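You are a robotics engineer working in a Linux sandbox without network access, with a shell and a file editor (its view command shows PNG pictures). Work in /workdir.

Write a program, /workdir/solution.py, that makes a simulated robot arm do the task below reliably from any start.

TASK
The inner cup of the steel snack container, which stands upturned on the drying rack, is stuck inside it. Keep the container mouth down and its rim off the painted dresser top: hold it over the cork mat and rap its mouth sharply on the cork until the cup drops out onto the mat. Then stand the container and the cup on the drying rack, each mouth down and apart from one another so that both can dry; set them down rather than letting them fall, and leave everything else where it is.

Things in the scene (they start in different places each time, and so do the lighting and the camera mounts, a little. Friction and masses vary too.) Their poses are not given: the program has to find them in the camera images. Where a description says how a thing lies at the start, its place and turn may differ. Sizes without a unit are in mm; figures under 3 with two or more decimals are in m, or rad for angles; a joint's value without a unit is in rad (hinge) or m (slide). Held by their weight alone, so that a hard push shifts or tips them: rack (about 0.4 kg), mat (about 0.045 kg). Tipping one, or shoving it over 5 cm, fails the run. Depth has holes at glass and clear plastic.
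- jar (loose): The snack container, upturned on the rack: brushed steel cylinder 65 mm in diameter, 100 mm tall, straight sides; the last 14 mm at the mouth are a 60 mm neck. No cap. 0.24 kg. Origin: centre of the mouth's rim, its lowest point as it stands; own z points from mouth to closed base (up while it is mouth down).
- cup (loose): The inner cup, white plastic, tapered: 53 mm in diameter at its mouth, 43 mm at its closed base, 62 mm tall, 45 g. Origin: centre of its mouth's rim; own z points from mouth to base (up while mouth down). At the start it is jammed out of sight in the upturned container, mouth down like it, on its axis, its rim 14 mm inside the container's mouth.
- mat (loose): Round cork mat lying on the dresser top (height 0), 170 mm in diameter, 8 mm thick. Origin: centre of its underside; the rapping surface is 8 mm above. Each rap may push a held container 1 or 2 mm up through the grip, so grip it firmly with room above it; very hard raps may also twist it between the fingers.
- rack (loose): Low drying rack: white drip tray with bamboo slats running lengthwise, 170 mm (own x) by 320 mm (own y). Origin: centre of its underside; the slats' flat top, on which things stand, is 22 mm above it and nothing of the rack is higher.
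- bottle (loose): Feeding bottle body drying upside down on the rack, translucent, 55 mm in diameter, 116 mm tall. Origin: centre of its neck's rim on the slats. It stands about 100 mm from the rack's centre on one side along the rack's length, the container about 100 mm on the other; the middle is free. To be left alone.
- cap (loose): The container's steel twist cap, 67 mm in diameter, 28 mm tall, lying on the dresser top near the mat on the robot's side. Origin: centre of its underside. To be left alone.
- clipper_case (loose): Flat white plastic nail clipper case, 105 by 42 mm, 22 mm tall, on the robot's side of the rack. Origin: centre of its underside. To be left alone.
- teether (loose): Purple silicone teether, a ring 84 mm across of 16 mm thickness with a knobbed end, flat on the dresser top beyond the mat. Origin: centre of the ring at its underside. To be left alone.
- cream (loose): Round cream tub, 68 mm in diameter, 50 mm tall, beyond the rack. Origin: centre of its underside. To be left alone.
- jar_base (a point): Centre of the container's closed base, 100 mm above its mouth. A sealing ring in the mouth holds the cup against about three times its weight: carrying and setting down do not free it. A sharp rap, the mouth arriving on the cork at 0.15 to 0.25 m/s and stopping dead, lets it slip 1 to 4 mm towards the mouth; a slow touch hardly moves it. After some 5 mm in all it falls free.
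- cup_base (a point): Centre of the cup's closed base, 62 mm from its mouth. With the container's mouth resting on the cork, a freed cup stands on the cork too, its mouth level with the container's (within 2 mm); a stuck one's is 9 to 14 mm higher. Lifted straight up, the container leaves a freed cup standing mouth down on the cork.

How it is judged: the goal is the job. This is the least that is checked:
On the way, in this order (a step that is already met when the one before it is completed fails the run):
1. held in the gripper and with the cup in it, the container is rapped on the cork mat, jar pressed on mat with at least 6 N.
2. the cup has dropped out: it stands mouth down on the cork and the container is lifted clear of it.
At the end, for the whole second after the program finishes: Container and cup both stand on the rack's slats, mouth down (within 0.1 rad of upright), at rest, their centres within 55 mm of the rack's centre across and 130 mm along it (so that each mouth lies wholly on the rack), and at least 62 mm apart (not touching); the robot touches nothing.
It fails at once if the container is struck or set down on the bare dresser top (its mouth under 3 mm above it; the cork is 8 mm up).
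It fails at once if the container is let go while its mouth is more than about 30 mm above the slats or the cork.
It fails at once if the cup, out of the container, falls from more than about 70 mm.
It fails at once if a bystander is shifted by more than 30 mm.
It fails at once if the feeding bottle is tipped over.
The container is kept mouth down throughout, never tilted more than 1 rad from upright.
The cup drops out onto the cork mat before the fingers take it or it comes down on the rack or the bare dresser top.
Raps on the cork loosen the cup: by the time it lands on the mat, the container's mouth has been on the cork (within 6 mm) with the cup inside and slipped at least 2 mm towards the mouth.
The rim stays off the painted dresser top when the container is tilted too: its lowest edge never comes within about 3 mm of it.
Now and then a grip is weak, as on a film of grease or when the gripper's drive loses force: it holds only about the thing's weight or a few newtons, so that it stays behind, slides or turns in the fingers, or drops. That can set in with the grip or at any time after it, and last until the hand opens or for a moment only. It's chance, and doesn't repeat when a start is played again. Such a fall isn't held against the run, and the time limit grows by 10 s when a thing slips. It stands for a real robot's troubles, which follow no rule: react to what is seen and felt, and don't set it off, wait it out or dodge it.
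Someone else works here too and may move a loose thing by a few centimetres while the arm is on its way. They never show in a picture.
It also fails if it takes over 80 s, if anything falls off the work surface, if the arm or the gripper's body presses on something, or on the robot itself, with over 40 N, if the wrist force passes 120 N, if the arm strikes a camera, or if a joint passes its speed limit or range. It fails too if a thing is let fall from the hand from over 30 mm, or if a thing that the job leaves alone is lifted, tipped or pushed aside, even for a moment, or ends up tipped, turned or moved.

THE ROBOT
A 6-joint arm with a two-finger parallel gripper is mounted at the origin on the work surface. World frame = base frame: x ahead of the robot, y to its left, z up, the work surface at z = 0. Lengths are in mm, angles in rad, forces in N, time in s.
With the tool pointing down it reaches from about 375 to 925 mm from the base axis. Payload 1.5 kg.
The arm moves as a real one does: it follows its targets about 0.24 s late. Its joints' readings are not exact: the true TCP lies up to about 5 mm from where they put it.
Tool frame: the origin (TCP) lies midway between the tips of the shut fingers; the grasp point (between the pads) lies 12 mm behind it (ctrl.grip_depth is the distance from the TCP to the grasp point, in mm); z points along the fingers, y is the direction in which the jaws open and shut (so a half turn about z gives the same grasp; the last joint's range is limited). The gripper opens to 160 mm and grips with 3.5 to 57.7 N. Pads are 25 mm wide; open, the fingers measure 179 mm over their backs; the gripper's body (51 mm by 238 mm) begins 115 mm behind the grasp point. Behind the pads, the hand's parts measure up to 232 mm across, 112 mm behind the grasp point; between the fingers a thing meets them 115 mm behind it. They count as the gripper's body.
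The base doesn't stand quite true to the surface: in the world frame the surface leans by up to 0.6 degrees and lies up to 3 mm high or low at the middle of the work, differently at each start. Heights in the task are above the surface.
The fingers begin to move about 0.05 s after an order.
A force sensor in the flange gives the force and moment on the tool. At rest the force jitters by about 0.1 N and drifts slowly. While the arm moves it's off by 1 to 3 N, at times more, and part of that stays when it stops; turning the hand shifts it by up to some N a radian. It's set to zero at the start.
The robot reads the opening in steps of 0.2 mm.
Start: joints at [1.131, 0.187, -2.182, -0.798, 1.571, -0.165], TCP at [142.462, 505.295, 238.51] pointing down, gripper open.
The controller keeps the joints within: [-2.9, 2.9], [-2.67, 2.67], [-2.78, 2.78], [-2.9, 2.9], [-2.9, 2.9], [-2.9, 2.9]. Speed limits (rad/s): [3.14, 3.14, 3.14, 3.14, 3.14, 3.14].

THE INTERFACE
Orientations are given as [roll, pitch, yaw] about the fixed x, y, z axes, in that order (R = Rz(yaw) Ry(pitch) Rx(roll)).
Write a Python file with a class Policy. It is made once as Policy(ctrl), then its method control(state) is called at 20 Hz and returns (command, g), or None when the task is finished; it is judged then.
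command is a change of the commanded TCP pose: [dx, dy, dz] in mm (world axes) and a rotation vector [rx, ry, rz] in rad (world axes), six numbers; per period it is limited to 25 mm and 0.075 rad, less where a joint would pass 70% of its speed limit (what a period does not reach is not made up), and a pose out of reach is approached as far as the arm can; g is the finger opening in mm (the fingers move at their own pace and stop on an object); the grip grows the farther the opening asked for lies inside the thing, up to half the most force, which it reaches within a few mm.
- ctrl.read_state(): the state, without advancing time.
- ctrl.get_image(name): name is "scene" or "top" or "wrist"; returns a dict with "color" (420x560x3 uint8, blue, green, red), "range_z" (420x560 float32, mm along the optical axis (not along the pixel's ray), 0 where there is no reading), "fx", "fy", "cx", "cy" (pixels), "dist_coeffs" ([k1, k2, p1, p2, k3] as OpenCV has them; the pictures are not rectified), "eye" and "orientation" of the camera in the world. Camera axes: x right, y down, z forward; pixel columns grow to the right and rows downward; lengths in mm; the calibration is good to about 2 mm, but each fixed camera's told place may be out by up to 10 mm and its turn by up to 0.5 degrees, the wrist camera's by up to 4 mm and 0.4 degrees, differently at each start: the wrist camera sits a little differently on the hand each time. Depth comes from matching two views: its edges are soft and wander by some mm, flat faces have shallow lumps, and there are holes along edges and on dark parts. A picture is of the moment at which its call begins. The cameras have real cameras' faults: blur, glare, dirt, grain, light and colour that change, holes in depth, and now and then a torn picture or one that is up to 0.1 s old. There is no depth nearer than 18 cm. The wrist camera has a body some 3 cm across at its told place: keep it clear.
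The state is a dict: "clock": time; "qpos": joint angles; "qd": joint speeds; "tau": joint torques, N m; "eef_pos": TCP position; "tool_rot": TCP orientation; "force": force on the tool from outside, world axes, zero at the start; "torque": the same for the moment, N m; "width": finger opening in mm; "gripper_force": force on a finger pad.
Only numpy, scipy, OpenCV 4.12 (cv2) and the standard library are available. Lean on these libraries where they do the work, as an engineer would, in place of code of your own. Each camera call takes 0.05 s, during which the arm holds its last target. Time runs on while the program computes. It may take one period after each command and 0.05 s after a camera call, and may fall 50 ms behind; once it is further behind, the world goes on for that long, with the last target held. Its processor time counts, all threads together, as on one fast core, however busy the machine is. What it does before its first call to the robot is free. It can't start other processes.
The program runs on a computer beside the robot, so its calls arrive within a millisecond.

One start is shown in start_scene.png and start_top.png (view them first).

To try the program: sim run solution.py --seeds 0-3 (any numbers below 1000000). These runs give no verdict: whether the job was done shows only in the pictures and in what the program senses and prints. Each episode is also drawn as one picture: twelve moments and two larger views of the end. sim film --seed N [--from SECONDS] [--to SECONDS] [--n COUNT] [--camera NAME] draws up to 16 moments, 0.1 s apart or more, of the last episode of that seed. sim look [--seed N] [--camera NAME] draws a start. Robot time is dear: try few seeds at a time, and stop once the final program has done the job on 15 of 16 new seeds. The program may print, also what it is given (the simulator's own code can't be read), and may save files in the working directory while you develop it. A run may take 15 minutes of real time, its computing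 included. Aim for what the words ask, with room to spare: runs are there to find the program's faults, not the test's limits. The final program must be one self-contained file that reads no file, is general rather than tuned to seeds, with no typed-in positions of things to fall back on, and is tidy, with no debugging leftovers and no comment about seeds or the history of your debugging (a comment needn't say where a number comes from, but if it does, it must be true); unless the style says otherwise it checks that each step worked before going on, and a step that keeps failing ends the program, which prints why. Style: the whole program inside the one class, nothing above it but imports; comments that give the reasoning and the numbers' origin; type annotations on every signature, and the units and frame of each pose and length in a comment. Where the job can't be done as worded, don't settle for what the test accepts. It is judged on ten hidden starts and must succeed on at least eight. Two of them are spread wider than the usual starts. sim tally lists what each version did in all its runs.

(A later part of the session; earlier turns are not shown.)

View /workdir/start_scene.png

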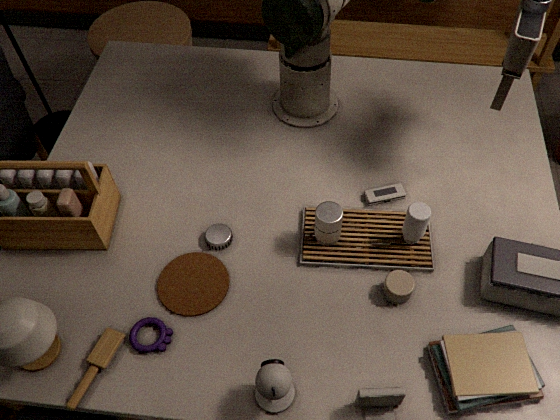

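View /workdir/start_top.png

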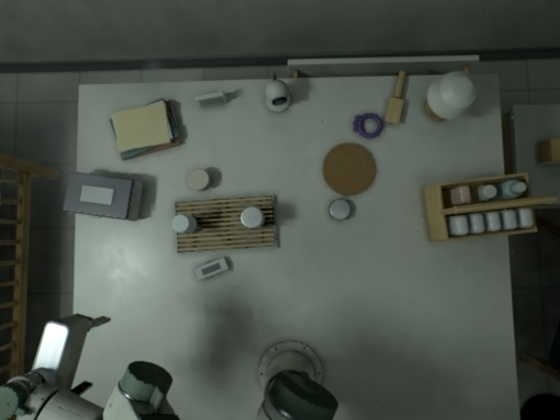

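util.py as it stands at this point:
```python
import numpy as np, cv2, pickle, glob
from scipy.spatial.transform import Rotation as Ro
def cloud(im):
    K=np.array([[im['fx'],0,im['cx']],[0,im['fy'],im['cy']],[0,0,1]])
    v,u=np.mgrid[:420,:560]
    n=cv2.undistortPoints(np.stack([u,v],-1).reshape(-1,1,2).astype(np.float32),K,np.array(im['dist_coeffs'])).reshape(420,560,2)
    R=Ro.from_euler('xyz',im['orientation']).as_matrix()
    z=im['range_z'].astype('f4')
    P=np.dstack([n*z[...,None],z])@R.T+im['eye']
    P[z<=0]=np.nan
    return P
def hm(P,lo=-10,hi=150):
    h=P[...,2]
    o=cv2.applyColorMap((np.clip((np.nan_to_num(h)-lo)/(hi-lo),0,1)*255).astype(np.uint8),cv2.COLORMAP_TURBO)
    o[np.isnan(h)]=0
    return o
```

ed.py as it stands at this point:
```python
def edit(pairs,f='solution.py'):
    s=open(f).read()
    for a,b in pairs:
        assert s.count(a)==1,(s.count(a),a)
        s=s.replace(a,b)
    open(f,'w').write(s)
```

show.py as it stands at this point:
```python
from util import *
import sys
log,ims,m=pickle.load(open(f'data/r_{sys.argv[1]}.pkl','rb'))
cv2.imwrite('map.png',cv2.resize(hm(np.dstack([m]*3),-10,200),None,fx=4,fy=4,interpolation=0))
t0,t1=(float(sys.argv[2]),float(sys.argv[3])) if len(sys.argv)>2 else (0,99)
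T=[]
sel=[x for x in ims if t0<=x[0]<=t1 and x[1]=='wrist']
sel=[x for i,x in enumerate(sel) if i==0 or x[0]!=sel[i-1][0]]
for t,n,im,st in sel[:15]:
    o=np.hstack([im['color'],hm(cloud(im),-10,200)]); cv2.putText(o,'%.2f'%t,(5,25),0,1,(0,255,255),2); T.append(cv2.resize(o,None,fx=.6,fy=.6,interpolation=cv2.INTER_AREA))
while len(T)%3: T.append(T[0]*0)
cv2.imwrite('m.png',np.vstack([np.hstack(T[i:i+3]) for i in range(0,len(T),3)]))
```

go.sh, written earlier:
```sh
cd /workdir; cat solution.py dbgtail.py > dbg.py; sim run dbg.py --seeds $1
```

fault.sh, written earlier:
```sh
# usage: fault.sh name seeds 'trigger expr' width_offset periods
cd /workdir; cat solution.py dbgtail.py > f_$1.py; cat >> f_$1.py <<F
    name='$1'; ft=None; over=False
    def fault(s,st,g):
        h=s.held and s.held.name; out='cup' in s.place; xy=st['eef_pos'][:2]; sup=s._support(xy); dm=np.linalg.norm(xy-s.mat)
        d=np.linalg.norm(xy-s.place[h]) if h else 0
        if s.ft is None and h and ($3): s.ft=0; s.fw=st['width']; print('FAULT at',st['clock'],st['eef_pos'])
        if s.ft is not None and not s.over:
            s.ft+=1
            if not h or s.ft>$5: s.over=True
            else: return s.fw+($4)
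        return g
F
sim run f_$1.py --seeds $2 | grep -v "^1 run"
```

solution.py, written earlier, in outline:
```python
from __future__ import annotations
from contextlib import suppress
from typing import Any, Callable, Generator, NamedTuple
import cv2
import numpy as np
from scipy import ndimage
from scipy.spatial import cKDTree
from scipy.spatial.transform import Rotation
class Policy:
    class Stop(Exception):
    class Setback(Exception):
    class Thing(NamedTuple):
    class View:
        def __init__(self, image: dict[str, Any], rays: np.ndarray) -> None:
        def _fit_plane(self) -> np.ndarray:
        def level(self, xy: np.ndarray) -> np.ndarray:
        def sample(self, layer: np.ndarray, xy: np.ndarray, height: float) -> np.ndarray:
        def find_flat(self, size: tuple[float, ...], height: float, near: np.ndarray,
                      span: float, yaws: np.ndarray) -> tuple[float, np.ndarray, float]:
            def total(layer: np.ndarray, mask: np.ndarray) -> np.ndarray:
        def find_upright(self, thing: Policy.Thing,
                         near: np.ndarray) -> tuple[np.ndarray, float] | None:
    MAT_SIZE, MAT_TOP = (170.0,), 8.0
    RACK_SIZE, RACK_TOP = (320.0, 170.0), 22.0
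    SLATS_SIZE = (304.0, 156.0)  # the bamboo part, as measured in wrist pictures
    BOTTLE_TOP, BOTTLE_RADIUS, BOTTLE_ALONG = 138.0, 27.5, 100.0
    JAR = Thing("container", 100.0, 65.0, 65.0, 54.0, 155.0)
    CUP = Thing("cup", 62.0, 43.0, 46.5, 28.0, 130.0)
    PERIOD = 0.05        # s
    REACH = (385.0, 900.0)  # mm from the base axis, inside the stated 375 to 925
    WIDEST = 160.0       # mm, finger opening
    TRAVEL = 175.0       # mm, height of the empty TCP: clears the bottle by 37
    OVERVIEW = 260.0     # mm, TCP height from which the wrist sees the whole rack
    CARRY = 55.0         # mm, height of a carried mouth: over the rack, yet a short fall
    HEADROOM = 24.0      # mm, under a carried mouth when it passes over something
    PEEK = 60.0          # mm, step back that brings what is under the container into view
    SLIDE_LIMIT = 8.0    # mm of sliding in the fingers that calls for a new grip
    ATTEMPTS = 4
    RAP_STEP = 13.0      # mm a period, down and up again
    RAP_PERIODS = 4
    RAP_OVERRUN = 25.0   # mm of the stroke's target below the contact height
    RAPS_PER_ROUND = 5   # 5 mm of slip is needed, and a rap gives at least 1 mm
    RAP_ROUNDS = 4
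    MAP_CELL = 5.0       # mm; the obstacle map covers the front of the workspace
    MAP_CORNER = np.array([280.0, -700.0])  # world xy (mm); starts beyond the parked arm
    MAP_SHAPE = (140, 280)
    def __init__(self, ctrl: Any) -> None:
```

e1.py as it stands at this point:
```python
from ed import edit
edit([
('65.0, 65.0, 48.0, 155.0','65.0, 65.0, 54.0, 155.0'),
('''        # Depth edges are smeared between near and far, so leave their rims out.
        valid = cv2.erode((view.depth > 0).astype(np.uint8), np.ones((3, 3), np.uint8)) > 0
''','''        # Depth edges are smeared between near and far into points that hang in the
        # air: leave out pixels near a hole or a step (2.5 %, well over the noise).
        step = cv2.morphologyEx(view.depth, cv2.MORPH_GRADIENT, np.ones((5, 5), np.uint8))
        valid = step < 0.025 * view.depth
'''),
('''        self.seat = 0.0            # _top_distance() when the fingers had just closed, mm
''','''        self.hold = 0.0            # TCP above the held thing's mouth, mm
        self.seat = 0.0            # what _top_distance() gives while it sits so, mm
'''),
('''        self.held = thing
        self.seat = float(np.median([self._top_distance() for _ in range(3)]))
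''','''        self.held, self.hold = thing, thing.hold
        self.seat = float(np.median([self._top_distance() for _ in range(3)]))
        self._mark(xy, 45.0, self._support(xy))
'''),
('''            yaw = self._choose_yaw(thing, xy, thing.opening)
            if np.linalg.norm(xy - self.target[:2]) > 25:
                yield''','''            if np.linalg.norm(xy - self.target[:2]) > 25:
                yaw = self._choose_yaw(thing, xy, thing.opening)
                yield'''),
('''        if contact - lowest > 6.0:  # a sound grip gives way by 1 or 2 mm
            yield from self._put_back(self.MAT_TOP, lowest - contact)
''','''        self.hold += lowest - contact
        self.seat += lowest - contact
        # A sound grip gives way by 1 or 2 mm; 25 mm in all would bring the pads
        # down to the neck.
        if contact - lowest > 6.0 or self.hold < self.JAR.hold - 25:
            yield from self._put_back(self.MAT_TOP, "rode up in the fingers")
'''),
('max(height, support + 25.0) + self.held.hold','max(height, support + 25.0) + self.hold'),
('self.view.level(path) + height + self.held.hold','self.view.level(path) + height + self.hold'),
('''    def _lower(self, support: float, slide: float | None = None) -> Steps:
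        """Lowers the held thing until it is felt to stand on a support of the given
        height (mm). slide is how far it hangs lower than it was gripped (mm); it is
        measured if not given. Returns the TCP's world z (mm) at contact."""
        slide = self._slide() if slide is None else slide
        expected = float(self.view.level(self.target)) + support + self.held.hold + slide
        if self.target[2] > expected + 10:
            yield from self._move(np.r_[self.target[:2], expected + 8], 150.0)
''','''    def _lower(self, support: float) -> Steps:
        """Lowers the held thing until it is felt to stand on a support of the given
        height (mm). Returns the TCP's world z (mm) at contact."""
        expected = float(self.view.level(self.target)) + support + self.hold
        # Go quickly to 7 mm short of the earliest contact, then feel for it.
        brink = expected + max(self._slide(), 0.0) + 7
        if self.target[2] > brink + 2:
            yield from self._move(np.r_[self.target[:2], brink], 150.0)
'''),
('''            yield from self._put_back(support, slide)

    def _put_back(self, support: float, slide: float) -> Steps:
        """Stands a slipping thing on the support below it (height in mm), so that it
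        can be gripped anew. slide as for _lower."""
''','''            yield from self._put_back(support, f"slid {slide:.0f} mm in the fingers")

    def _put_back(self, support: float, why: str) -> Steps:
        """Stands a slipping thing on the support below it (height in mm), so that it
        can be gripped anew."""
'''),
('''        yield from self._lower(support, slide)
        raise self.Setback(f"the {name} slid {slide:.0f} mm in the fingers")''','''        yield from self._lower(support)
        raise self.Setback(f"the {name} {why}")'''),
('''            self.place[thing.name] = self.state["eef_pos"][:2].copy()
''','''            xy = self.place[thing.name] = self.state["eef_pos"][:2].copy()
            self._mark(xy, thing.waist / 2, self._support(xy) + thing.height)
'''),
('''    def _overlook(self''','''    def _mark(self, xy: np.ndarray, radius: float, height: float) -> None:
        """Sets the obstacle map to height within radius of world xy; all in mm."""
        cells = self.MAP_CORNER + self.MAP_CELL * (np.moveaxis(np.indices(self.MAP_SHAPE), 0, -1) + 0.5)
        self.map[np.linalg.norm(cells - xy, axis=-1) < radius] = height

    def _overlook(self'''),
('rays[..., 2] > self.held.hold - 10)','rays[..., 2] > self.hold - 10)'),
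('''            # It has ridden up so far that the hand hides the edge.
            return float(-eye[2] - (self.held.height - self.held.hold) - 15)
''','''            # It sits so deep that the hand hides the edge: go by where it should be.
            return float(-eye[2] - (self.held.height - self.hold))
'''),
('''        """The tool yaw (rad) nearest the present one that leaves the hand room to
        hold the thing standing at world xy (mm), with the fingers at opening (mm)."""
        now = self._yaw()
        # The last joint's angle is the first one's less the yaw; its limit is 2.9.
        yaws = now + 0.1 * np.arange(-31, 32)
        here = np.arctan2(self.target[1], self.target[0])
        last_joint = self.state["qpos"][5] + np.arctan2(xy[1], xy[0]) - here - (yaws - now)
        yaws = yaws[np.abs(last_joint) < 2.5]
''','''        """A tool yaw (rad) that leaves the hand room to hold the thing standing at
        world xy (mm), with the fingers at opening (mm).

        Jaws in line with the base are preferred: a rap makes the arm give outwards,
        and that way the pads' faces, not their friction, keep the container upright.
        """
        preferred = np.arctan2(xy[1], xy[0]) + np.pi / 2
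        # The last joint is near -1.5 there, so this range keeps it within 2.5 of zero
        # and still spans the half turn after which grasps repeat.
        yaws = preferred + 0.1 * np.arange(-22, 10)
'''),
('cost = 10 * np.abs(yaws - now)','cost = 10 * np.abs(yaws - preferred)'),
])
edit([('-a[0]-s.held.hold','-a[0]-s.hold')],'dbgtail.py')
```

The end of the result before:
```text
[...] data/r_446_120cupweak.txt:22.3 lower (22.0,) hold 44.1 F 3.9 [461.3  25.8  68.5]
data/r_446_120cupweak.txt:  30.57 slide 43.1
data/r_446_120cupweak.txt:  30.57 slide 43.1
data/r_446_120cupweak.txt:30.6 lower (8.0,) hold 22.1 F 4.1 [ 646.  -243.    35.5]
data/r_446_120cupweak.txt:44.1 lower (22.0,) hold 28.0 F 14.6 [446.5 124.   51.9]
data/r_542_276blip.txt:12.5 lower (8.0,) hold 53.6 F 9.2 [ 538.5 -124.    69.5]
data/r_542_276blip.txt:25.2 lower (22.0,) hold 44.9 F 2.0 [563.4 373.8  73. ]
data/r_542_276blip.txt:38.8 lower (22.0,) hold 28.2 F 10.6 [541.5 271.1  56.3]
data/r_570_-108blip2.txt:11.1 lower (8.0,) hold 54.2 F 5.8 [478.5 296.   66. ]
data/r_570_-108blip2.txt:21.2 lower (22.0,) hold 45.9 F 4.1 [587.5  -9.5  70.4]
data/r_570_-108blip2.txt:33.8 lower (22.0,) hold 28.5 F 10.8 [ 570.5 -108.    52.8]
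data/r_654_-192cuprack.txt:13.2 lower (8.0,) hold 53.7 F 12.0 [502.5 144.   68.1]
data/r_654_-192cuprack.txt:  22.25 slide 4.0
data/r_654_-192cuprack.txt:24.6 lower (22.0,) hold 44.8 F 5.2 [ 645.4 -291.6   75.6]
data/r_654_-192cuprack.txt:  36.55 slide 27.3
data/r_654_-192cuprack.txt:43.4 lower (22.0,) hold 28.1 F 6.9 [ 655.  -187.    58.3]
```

```bash
cd /workdir; cat > t2.py <<'E'
from util import *
from solution import Policy as P
class C:
    def get_image(s,n): return s.im
    def read_state(s): return s.st
log,ims,m=pickle.load(open('data/r_570_-108blip2.pkl','rb')); c=C(); c.st=log[0]; p=P(c)
t,n,im,st=ims[-1]; c.im=dict(im,range_z=im['range_z'].astype('f4')); p.state=st; v=p._look(n); print(n,st['eef_pos'])
y=v.find_flat((304,156),22,np.array([570.,-108]),20,np.arange(1,2.2,.02))[2]
for L in (288,296,304,312,320): print(L,['%.3f'%v.find_flat((L,W),22,np.array([570.,-108]),20,[y])[0] for W in (140,148,156,164,172)])
E
python3 t2.py; rm data/r_*
bash fault.sh blip 12 "h=='container' and not out and d>10" 1.6 1 | grep -v drawn; bash fault.sh blip2 13 "h=='container' and out and dm>140" 1.6 1| grep -v drawn;  grep -E "slide|lower|route" data/r_*.txt
```

```text
wrist [ 566.34898363 -112.14801683  261.55766163]
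288 ['0.781', '0.862', '0.900', '0.866', '0.802']
296 ['0.797', '0.878', '0.917', '0.885', '0.822']
304 ['0.802', '0.885', '0.925', '0.895', '0.834']
312 ['0.798', '0.876', '0.915', '0.887', '0.828']
320 ['0.781', '0.859', '0.898', '0.872', '0.816']
seed 12: ran (34.86 s, 0.46 s of it while the program computed)
  peaks (forces smoothed over 0.04 s; joint_speed as a share of its limit): {'wrist_N': 10.46, 'joint_speed': 0.29}
  printed:
    FAULT at 8.7667 [536.7 370.5 115.4]
    10.5 s, emptying and racking the container: the container slid 12 mm in the fingers.
    Not as asked: the cup came out when the container slipped, unrapped.
    Done: container and cup stand mouth down on the rack.
    tag 542_276blip {'container': array([-35.4,  35.6]), 'cup': array([ 19.5, -35.2])} raps 0 min gf 0
seed 13: ran (39.58 s, 0.47 s of it while the program computed)
  peaks (forces smoothed over 0.04 s; joint_speed as a share of its limit): {'wrist_N': 36.53, 'joint_speed': 0.35}
  printed:
    FAULT at 20.0583 [540.6 156.3 103.3]
    Done: container and cup stand mouth down on the rack.
    tag 570_-108blip2 {'container': array([-102.5,    4.2]), 'cup': array([0.1, 0.2])} raps 5 min gf 0
data/r_542_276blip.txt:8.1 route [ 551.1  376.7  115.3  377.9  189.   115.4  538.5 -124.   119.1] hmax 65 room 118
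data/r_542_276blip.txt:  8.87 slide 12.2
data/r_542_276blip.txt:9.4 lower (22.0,) hold 69.0 F 0.9 [529.9 367.8  97.2]
data/r_542_276blip.txt:17.2 route [557.5 314.5 169.3 572.  306.3 169.2 584.  302.9 159.6] hmax 115 room 47
data/r_542_276blip.txt:18.1 lower (22.0,) hold 53.6 F 5.8 [584.  302.9  82.4]
data/r_542_276blip.txt:26.0 route [527.2 366.3 179.9 476.2 341.3 122.9 504.1 263.8  89.5] hmax 152 room 56
data/r_542_276blip.txt:29.3 lower (22.0,) hold 28.0 F 6.1 [504.1 263.8  55.7]
data/r_570_-108blip2.txt:8.6 route [573.5  -7.4 111.5 512.7 210.5 112.4 478.5 296.  112.8] hmax 59 room 196
data/r_570_-108blip2.txt:11.1 lower (8.0,) hold 54.2 F 6.6 [478.5 296.   66. ]
data/r_570_-108blip2.txt:18.9 route [510.1 245.  143.6 570.9  62.4 102.1 587.5  -9.5 101.6] hmax 99 room 118
data/r_570_-108blip2.txt:  20.16 slide 11.6
data/r_570_-108blip2.txt:21.3 lower (22.0,) hold 52.9 F 5.7 [587.5  -9.5  77.4]
data/r_570_-108blip2.txt:30.4 route [ 477.8  298.9   86.8  435.4   -8.7   84.7  566.5 -108.    83.5] hmax 59 room 66
data/r_570_-108blip2.txt:34.0 lower (22.0,) hold 28.5 F 8.6 [ 566.5 -108.    52.7]
```

```bash
cd /workdir; python3 - <<'E'
from ed import edit
edit([("            _pk.dump(","            s.ctrl.get_image('scene'); s.ctrl.get_image('top'); cv2.imwrite(f'/workdir/data/r_{tag}.png',np.hstack([np.dstack([cv2.cvtColor(x,cv2.COLOR_BGR2GRAY)*(128/np.median(x)) for x in (b,b,a)]).clip(0,255).astype('u1') for a,b in [([q[2]['color'] for q in s.ims if q[1]=='scene'][0],s.ims[-2][2]['color'])]]))\n            _pk.dump(")],'dbgtail.py')
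E
rm data/r_*; bash go.sh 20-29 | grep -v drawn;  grep -E "slide|None" data/r_*.txt | awk '{print $1,$4}' | sort | uniq -c | awk '$3>5 || $3<-5 || $3=="None"'; python3 -c "
import cv2,glob,numpy as np
T=[cv2.imread(f)[100:420] for f in sorted(glob.glob('data/r_*.png'))]
while len(T)%3:T.append(T[0]*0)
cv2.imwrite('m.png',np.vstack([np.hstack(T[i:i+3]) for i in range(0,len(T),3)]))"
```

View /workdir/m.png

```text
seed 20: ran (38.51 s, 0.46 s of it while the program computed)
  peaks (forces smoothed over 0.04 s; joint_speed as a share of its limit): {'wrist_N': 35.34, 'joint_speed': 0.37}
  printed:
    Done: container and cup stand mouth down on the rack.
    tag 566_96 {'container': array([-98.2,  -0.1]), 'cup': array([-0.4, -0. ])} raps 5 min gf 29
seed 21: ran (44.29 s, 0.54 s of it while the program computed)
  peaks (forces smoothed over 0.04 s; joint_speed as a share of its limit): {'wrist_N': 52.54, 'joint_speed': 0.3}
  printed:
    Done: container and cup stand mouth down on the rack.
    tag 626_148 {'container': array([-102.2,    2.5]), 'cup': array([-0.1,  3.2])} raps 5 min gf 29
seed 22: ran (37.86 s, 0.56 s of it while the program computed)
  peaks (forces smoothed over 0.04 s; joint_speed as a share of its limit): {'wrist_N': 35.9, 'joint_speed': 0.35}
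  printed:
    Done: container and cup stand mouth down on the rack.
    tag 554_176 {'container': array([-98.3,  -2.2]), 'cup': array([ 5.7, -1.9])} raps 5 min gf 29
seed 23: ran (55.91 s, 0.66 s of it while the program computed)
  peaks (forces smoothed over 0.04 s; joint_speed as a share of its limit): {'wrist_N': 29.47, 'joint_speed': 0.29}
  printed:
    35.7 s, racking the cup: the cup slipped out of the fingers.
    41.0 s, racking the cup: the cup slipped out of the fingers.
    Done: container and cup stand mouth down on the rack.
    tag 534_164 {'container': array([-99.6,   1.3]), 'cup': array([-0. ,  2.1])} raps 5 min gf 5
seed 24: ran (43.31 s, 0.46 s of it while the program computed)
  peaks (forces smoothed over 0.04 s; joint_speed as a share of its limit): {'wrist_N': 44.49, 'joint_speed': 0.37}
  printed:
    Done: container and cup stand mouth down on the rack.
    tag 626_-120 {'container': array([-98.7,   3.6]), 'cup': array([-0.3, -1.6])} raps 5 min gf 29
seed 25: ran (45.73 s, 0.47 s of it while the program computed)
  peaks (forces smoothed over 0.04 s; joint_speed as a share of its limit): {'wrist_N': 41.21, 'joint_speed': 0.38}
  printed:
    Done: container and cup stand mouth down on the rack.
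    tag 458_92 {'container': array([-101.5,   -3. ]), 'cup': array([-0.6,  0.9])} raps 5 min gf 29
seed 26: ran (42.02 s, 0.52 s of it while the program computed)
  peaks (forces smoothed over 0.04 s; joint_speed as a share of its limit): {'wrist_N': 34.65, 'joint_speed': 0.41}
  printed:
    Done: container and cup stand mouth down on the rack.
    tag 614_-156 {'container': array([-100.5,    1.8]), 'cup': array([6.2, 0.1])} raps 5 min gf 29
seed 27: ran (41.68 s, 0.42 s of it while the program computed)
  peaks (forces smoothed over 0.04 s; joint_speed as a share of its limit): {'wrist_N': 39.06, 'joint_speed': 0.48}
  printed:
    Done: container and cup stand mouth down on the rack.
    tag 486_-188 {'container': array([-105.6,    6.3]), 'cup': array([-0.5,  4.7])} raps 5 min gf 29
seed 28: ran (37.93 s, 0.72 s of it while the program computed)
  peaks (forces smoothed over 0.04 s; joint_speed as a share of its limit): {'wrist_N': 30.6, 'joint_speed': 0.3}
  printed:
    Stopped: the place to go to keeps moving.
    tag 506_148 {'container': array([-96.2,  -0.1]), 'cup': array([-281.6, -195.2])} raps 5 min gf 29
seed 29: ran (38.27 s, 0.42 s of it while the program computed)
  peaks (forces smoothed over 0.04 s; joint_speed as a share of its limit): {'wrist_N': 48.68, 'joint_speed': 0.39}
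  printed:
    Done: container and cup stand mouth down on the rack.
    tag 542_-164 {'container': array([-100.9,    0.4]), 'cup': array([0.8, 0.8])} raps 5 min gf 29
10 run
      4 data/r_506_148.txt: 6.4
      1 data/r_506_148.txt: 7.4
      3 data/r_626_148.txt: 5.1
```

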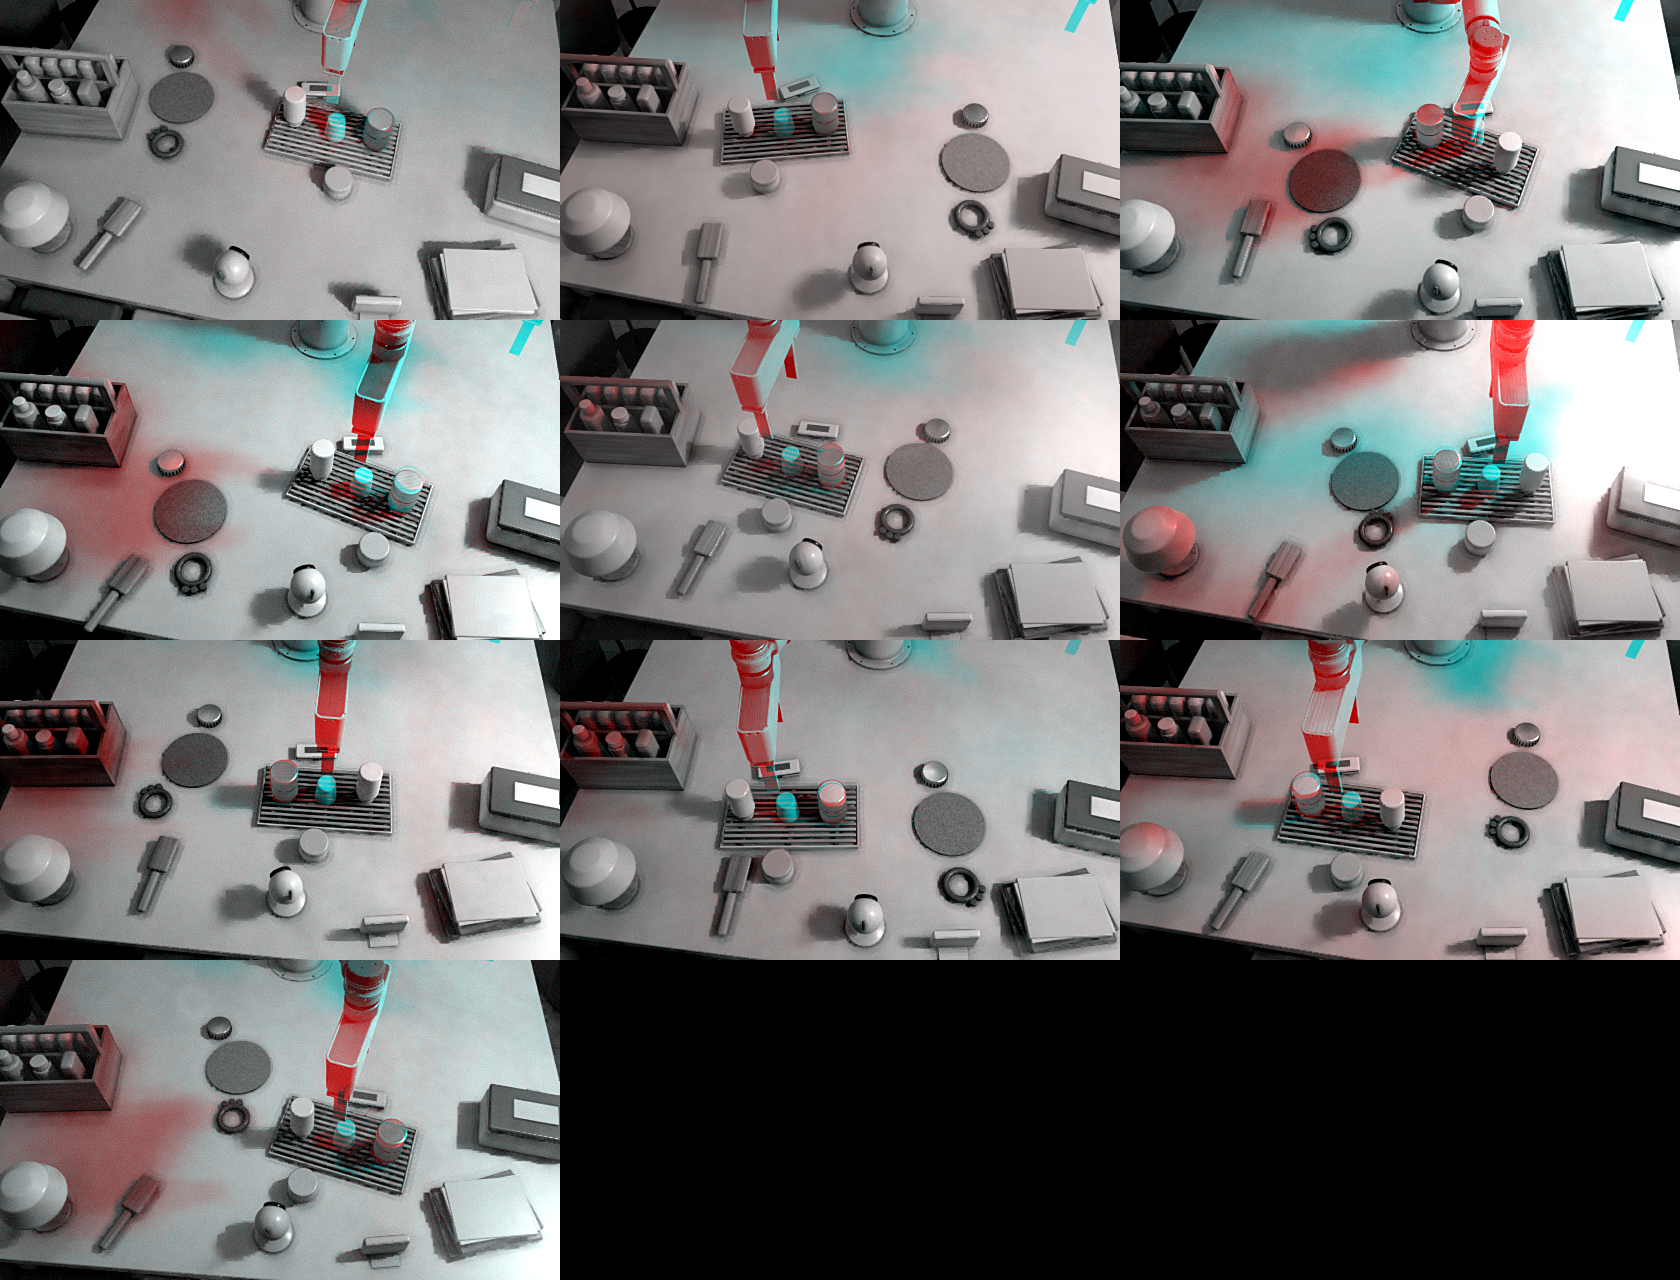

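```bash
cd /workdir; tail -n 22 data/r_506_148.txt; tail -n 18 data/r_534_164.txt; python3 show.py 506_148 31 45; python3 -c "
from util import *
np.set_printoptions(precision=1,suppress=True,linewidth=200)
for tag in '534_164',:
  log,ims,m=pickle.load(open(f'data/r_{tag}.pkl','rb'))
  for i,l in enumerate(log):
    if 34.6<l['clock']<36.3 or 39.9<l['clock']<41.5: print('%.2f'%l['clock'],l['cmd'],l['eef_pos'],l['force'],'%.1f %.1f'%(l['width'],l['gripper_force']),l['g'])
"
```

View /workdir/m.png

View /workdir/map.png

```text
  11.28 slide 6.4
11.3 lower (8.0,) hold 60.5 F 1.5 [ 614.5 -180.    73. ]
12.9 rap contact 73.0->70.9 F 52 vmax 207
14.1 rap contact 70.9->68.9 F 51 vmax 213
14.9 rap contact 68.9->66.9 F 51 vmax 212
15.7 rap contact 66.9->64.9 F 53 vmax 212
16.5 rap contact 64.9->62.9 F 51 vmax 212
  up cup (array([ 613.6, -177.6,   74.9]), 'h 70.1 tilt 0.007')
19.1 route [ 597.6 -237.6  149.8  511.3 -183.2  109.2  477.8   56.2  109.6] hmax 99 room 58
  flat (304.0, 156.0) 0.91 [506.5 152. ] 1.28
22.1 lower (22.0,) hold 50.9 F 1.8 [477.8  56.2  76.1]
  up cup (array([ 612.9, -176.9,   74.7]), 'h 70.0 tilt 0.001')
  up cup (array([ 612.8, -177.8,   74.4]), 'h 70.0 tilt 0.006')
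24.9-29.2 grasp cup [ 612.8 -177.8   40.4] w 46.5 gf 29 seat 164.3 yaw 1.29
30.1 route [ 612.8 -177.8   87.4  615.5   46.1   88.   501.7  153.4   87.1] hmax 60 room 63
  flat (304.0, 156.0) 0.87 [506.5 152. ] 1.28
33.2 route [501.7 153.4  87.1 495.9 158.   86.5 488.8 162.5  86.4] hmax 59 room 60
  flat (304.0, 156.0) 0.78 [506.5 148. ] 1.28
34.2 route [488.8 162.5  86.4 499.2 157.7  86.5 507.9 152.8  86.6] hmax 59 room 61
  flat (304.0, 156.0) 0.86 [506.5 152. ] 1.28
35.3 route [507.9 152.8  86.6 499.2 157.7  86.5 488.8 162.5  86.4] hmax 59 room 61
  flat (304.0, 156.0) 0.78 [506.5 148. ] 1.28
  flat (304.0, 156.0) 0.92 [534.5 164. ] 4.46
  26.77 slide 4.4
26.8 lower (22.0,) hold 42.4 F 8.4 [559.3 260.9  73.6]
  up cup (array([ 659.1, -227.3,   82.8]), 'h 69.6 tilt 0.011')
  up cup (array([ 658.8, -227. ,   81.9]), 'h 69.5 tilt 0.005')
29.9-35.0 grasp cup [ 658.8 -227.    47.9] w 45.8 gf 29 seat 165.4 yaw 1.24
  up cup (array([ 660. , -227.3,   82.8]), 'h 69.6 tilt 0.014')
  up cup (array([ 660.2, -227.4,   82. ]), 'h 69.5 tilt 0.003')
37.0-40.3 grasp cup [ 660.2 -227.4   48. ] w 45.8 gf 29 seat 165.4 yaw 1.24
  up cup (array([ 662.3, -227.9,   82.8]), 'h 69.6 tilt 0.019')
  up cup (array([ 662. , -228.1,   82. ]), 'h 69.5 tilt 0.007')
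42.2-45.6 grasp cup [ 662.  -228.1   48. ] w 45.8 gf 29 seat 165.4 yaw 1.24
46.4 route [ 662.  -228.1   95.5  649.8   36.7   92.   534.5  164.    89.7] hmax 67 room 66
  flat (304.0, 156.0) 0.92 [534.5 164. ] 4.46
49.8 lower (22.0,) hold 27.6 F 10.1 [534.5 164.   58.8]
  flat (304.0, 156.0) 0.94 [534.5 164. ] 4.46
  up container (array([560.5, 260.2, 131.5]), 'h 121.2 tilt 0.002')
  up cup (array([536.5, 163.5,  94.9]), 'h 83.7 tilt 0.017')
34.62 [ 658.8 -227.    47.9] [ 659.3 -227.4   48.5] [-0.2  0.1  0.7] 108.0 0.0 26.5
34.67 [ 658.8 -227.    47.9] [ 659.2 -227.3   48.3] [-0.2 -0.1  0.3] 98.1 0.0 26.5
34.73 [ 658.8 -227.    47.9] [ 659.2 -227.3   48.2] [-0.3  0.7  0.3] 88.0 0.0 26.5
34.77 [ 658.8 -227.    47.9] [ 659.2 -227.3   48.1] [-0.3  0.4  0. ] 77.8 0.0 26.5
34.83 [ 658.8 -227.    47.9] [ 659.1 -227.3   48.1] [-0.6  0.   0.5] 67.7 0.0 26.5
34.88 [ 658.8 -227.    47.9] [ 659.1 -227.3   48. ] [-0.6  0.2  0.2] 57.6 0.0 26.5
34.92 [ 658.8 -227.    47.9] [ 659.1 -227.3   48. ] [-0.5 -0.1  0.5] 47.5 0.0 26.5
34.98 [ 658.8 -227.    47.9] [ 659.1 -227.3   47.9] [-0.6  0.   0.6] 45.8 28.8 26.5
35.02 [ 658.8 -227.    49.1] [ 659.1 -227.3   47.9] [-0.5 -0.2  1.1] 45.8 28.8 26.5
35.23 [ 658.8 -227.    52.5] [ 659.3 -227.4   48.1] [-0.7  0.   1.4] 46.3 6.2 26.5
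35.27 [ 658.8 -227.    57.7] [ 659.3 -227.4   48.1] [-0.5 -0.2  1.4] 46.3 6.2 26.5
35.33 [ 658.8 -227.    64.3] [ 659.3 -227.4   48.1] [-0.5 -0.1  1.5] 46.3 6.2 26.5
35.38 [ 658.8 -227.    71.7] [ 659.1 -227.3   48.2] [ 0.3 -0.1 -0. ] 46.3 6.2 26.5
35.42 [ 658.8 -227.    79. ] [ 658.4 -227.    48.9] [-0.4  0.  -1.4] 46.0 6.1 26.5
35.48 [ 658.8 -227.    85.6] [ 658.1 -226.8   51.4] [-0.7  0.6 -1.3] 45.8 6.2 26.5
35.52 [ 658.8 -227.    90.9] [ 658.3 -226.9   56. ] [-0.2  0.3 -0.6] 45.1 6.2 26.5
35.58 [ 658.8 -227.    94.3] [ 658.8 -227.2   62. ] [-0.3  0.5 -0. ] 44.3 6.2 26.5
35.62 [ 658.8 -227.    95.4] [ 659.2 -227.4   68.8] [-1.1  1.   0. ] 43.4 6.2 26.5
35.67 [ 658.8 -227.    95.4] [ 659.5 -227.5   75.5] [-0.2 -0.2  0.1] 41.7 4.6 26.5
35.73 [ 658.8 -227.    95.4] [ 660.  -227.7   81.9] [-0.4 -0.3 -0.7] 31.8 0.0 26.5
35.77 [ 658.8 -227.    95.4] [ 660.4 -227.9   87.2] [ 0.1 -0.1  0.4] 28.4 0.0 26.5
35.83 [ 658.8 -227.    95.4] [ 660.6 -228.    91. ] [ 0.6 -0.7  1. ] 27.2 0.0 26.5
35.88 [ 658.8 -227.    95.4] [ 660.3 -227.8   93. ] [ 0.3 -0.3  0.6] 26.8 0.0 26.5
35.92 [ 658.8 -227.    95.4] [ 659.7 -227.6   93.6] [-0.  -0.4  0.3] 26.5 0.0 56.51
35.98 [ 658.8 -227.    95.4] [ 659.2 -227.3   93.7] [ 0.1 -0.  -0.7] 26.5 0.0 56.51
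36.02 [ 658.8 -227.    95.4] [ 658.9 -227.2   93.8] [ 0.5  0.  -1.2] 30.8 0.0 56.51
36.08 [ 658.8 -227.    95.4] [ 658.8 -227.1   93.9] [ 0.3 -0.1 -0.7] 39.0 0.0 56.51
36.12 [ 658.8 -227.    95.4] [ 658.7 -227.1   94. ] [ 0.6 -0.5 -0.6] 48.4 0.0 56.51
36.17 [ 658.8 -227.    95.4] [ 658.6 -227.1   94.2] [ 0.3 -0.3 -0.8] 53.7 0.0 56.51
36.23 [ 658.8 -227.    95.4] [ 658.7 -227.1   94.4] [ 0.6 -0.4 -0.5] 55.4 0.0 56.51
36.27 [ 658.8 -227.    95.4] [ 658.8 -227.2   94.6] [-0.   0.1 -0.7] 56.2 0.0 56.51
39.92 [ 660.2 -227.4   48. ] [ 660.6 -227.7   48.6] [-0.1  0.   0.3] 98.1 0.0 26.5
39.98 [ 660.2 -227.4   48. ] [ 660.6 -227.7   48.5] [-0.5  0.2  0.1] 88.0 0.0 26.5
40.02 [ 660.2 -227.4   48. ] [ 660.6 -227.7   48.4] [-0.3  0.  -0.1] 77.8 0.0 26.5
40.08 [ 660.2 -227.4   48. ] [ 660.6 -227.7   48.3] [-0.1 -0.1  0.1] 67.7 0.0 26.5
40.12 [ 660.2 -227.4   48. ] [ 660.6 -227.7   48.2] [-0.  -0.1  0.1] 57.6 0.0 26.5
40.17 [ 660.2 -227.4   48. ] [ 660.6 -227.7   48.2] [-0.1  0.2 -0.3] 47.5 0.0 26.5
40.23 [ 660.2 -227.4   48. ] [ 660.6 -227.7   48.1] [-0.2  0.   0.2] 45.8 28.8 26.5
40.27 [ 660.2 -227.4   49.2] [ 660.6 -227.7   48.1] [-0.3  0.1  0.8] 45.8 28.8 26.5
40.48 [ 660.2 -227.4   52.5] [ 660.8 -227.8   48.3] [-0.2  0.1  1.1] 46.0 12.4 26.5
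40.52 [ 660.2 -227.4   57.8] [ 660.8 -227.8   48.3] [-0.4  0.1  1.5] 46.0 12.4 26.5
40.58 [ 660.2 -227.4   64.4] [ 660.8 -227.8   48.3] [-0.1  0.3  1.1] 46.0 12.4 26.5
40.62 [ 660.2 -227.4   71.7] [ 660.7 -227.7   48.4] [ 0.6 -0.   0.4] 46.0 12.3 26.5
40.67 [ 660.2 -227.4   79.1] [ 660.1 -227.5   49.2] [-0.2  0.2 -0.5] 45.8 12.3 26.5
40.73 [ 660.2 -227.4   85.7] [ 659.8 -227.4   51.8] [ 0.1  0.2 -0.5] 45.5 12.3 26.5
40.77 [ 660.2 -227.4   90.9] [ 659.9 -227.4   56.2] [-0.8  0.1 -0.2] 44.8 12.3 26.5
40.83 [ 660.2 -227.4   94.3] [ 660.3 -227.6   62.2] [-0.2  0.3 -0.3] 44.1 12.3 26.5
40.88 [ 660.2 -227.4   95.5] [ 660.7 -227.8   68.9] [-1.2  0.   0.1] 43.1 12.4 26.5
40.92 [ 660.2 -227.4   95.5] [ 661.  -227.9   75.7] [-1.3  0.5  1.9] 40.7 9.3 26.5
40.98 [ 660.2 -227.4   95.5] [ 661.3 -228.    81.9] [-0.1 -0.4  0.6] 31.6 0.0 26.5
41.02 [ 660.2 -227.4   95.5] [ 661.6 -228.2   87.1] [-0.  -0.8  0.3] 28.2 0.0 26.5
41.08 [ 660.2 -227.4   95.5] [ 661.8 -228.3   90.8] [-0.2 -0.   0.2] 27.0 0.0 26.5
41.12 [ 660.2 -227.4   95.5] [ 661.6 -228.2   92.9] [0.2 0.3 0.6] 26.8 0.0 26.5
41.17 [ 660.2 -227.4   95.5] [ 661.1 -227.9   93.6] [ 0.3 -0.   0.2] 26.5 0.0 56.51
41.23 [ 660.2 -227.4   95.5] [ 660.5 -227.7   93.7] [ 0.1 -0.   0. ] 26.5 0.0 56.51
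41.27 [ 660.2 -227.4   95.5] [ 660.2 -227.5   93.7] [ 0.2 -0.1  0.3] 30.8 0.0 56.51
41.33 [ 660.2 -227.4   95.5] [ 660.1 -227.4   93.9] [ 0.3 -0.2 -0. ] 39.0 0.0 56.51
41.38 [ 660.2 -227.4   95.5] [ 660.  -227.4   94. ] [0.1 0.1 0.5] 48.4 0.0 56.51
41.42 [ 660.2 -227.4   95.5] [ 660.1 -227.4   94.2] [-0.3 -0.2  0.6] 53.7 0.0 56.51
41.48 [ 660.2 -227.4   95.5] [ 660.2 -227.5   94.5] [-0.   0.1  0.2] 55.4 0.0 56.51
```

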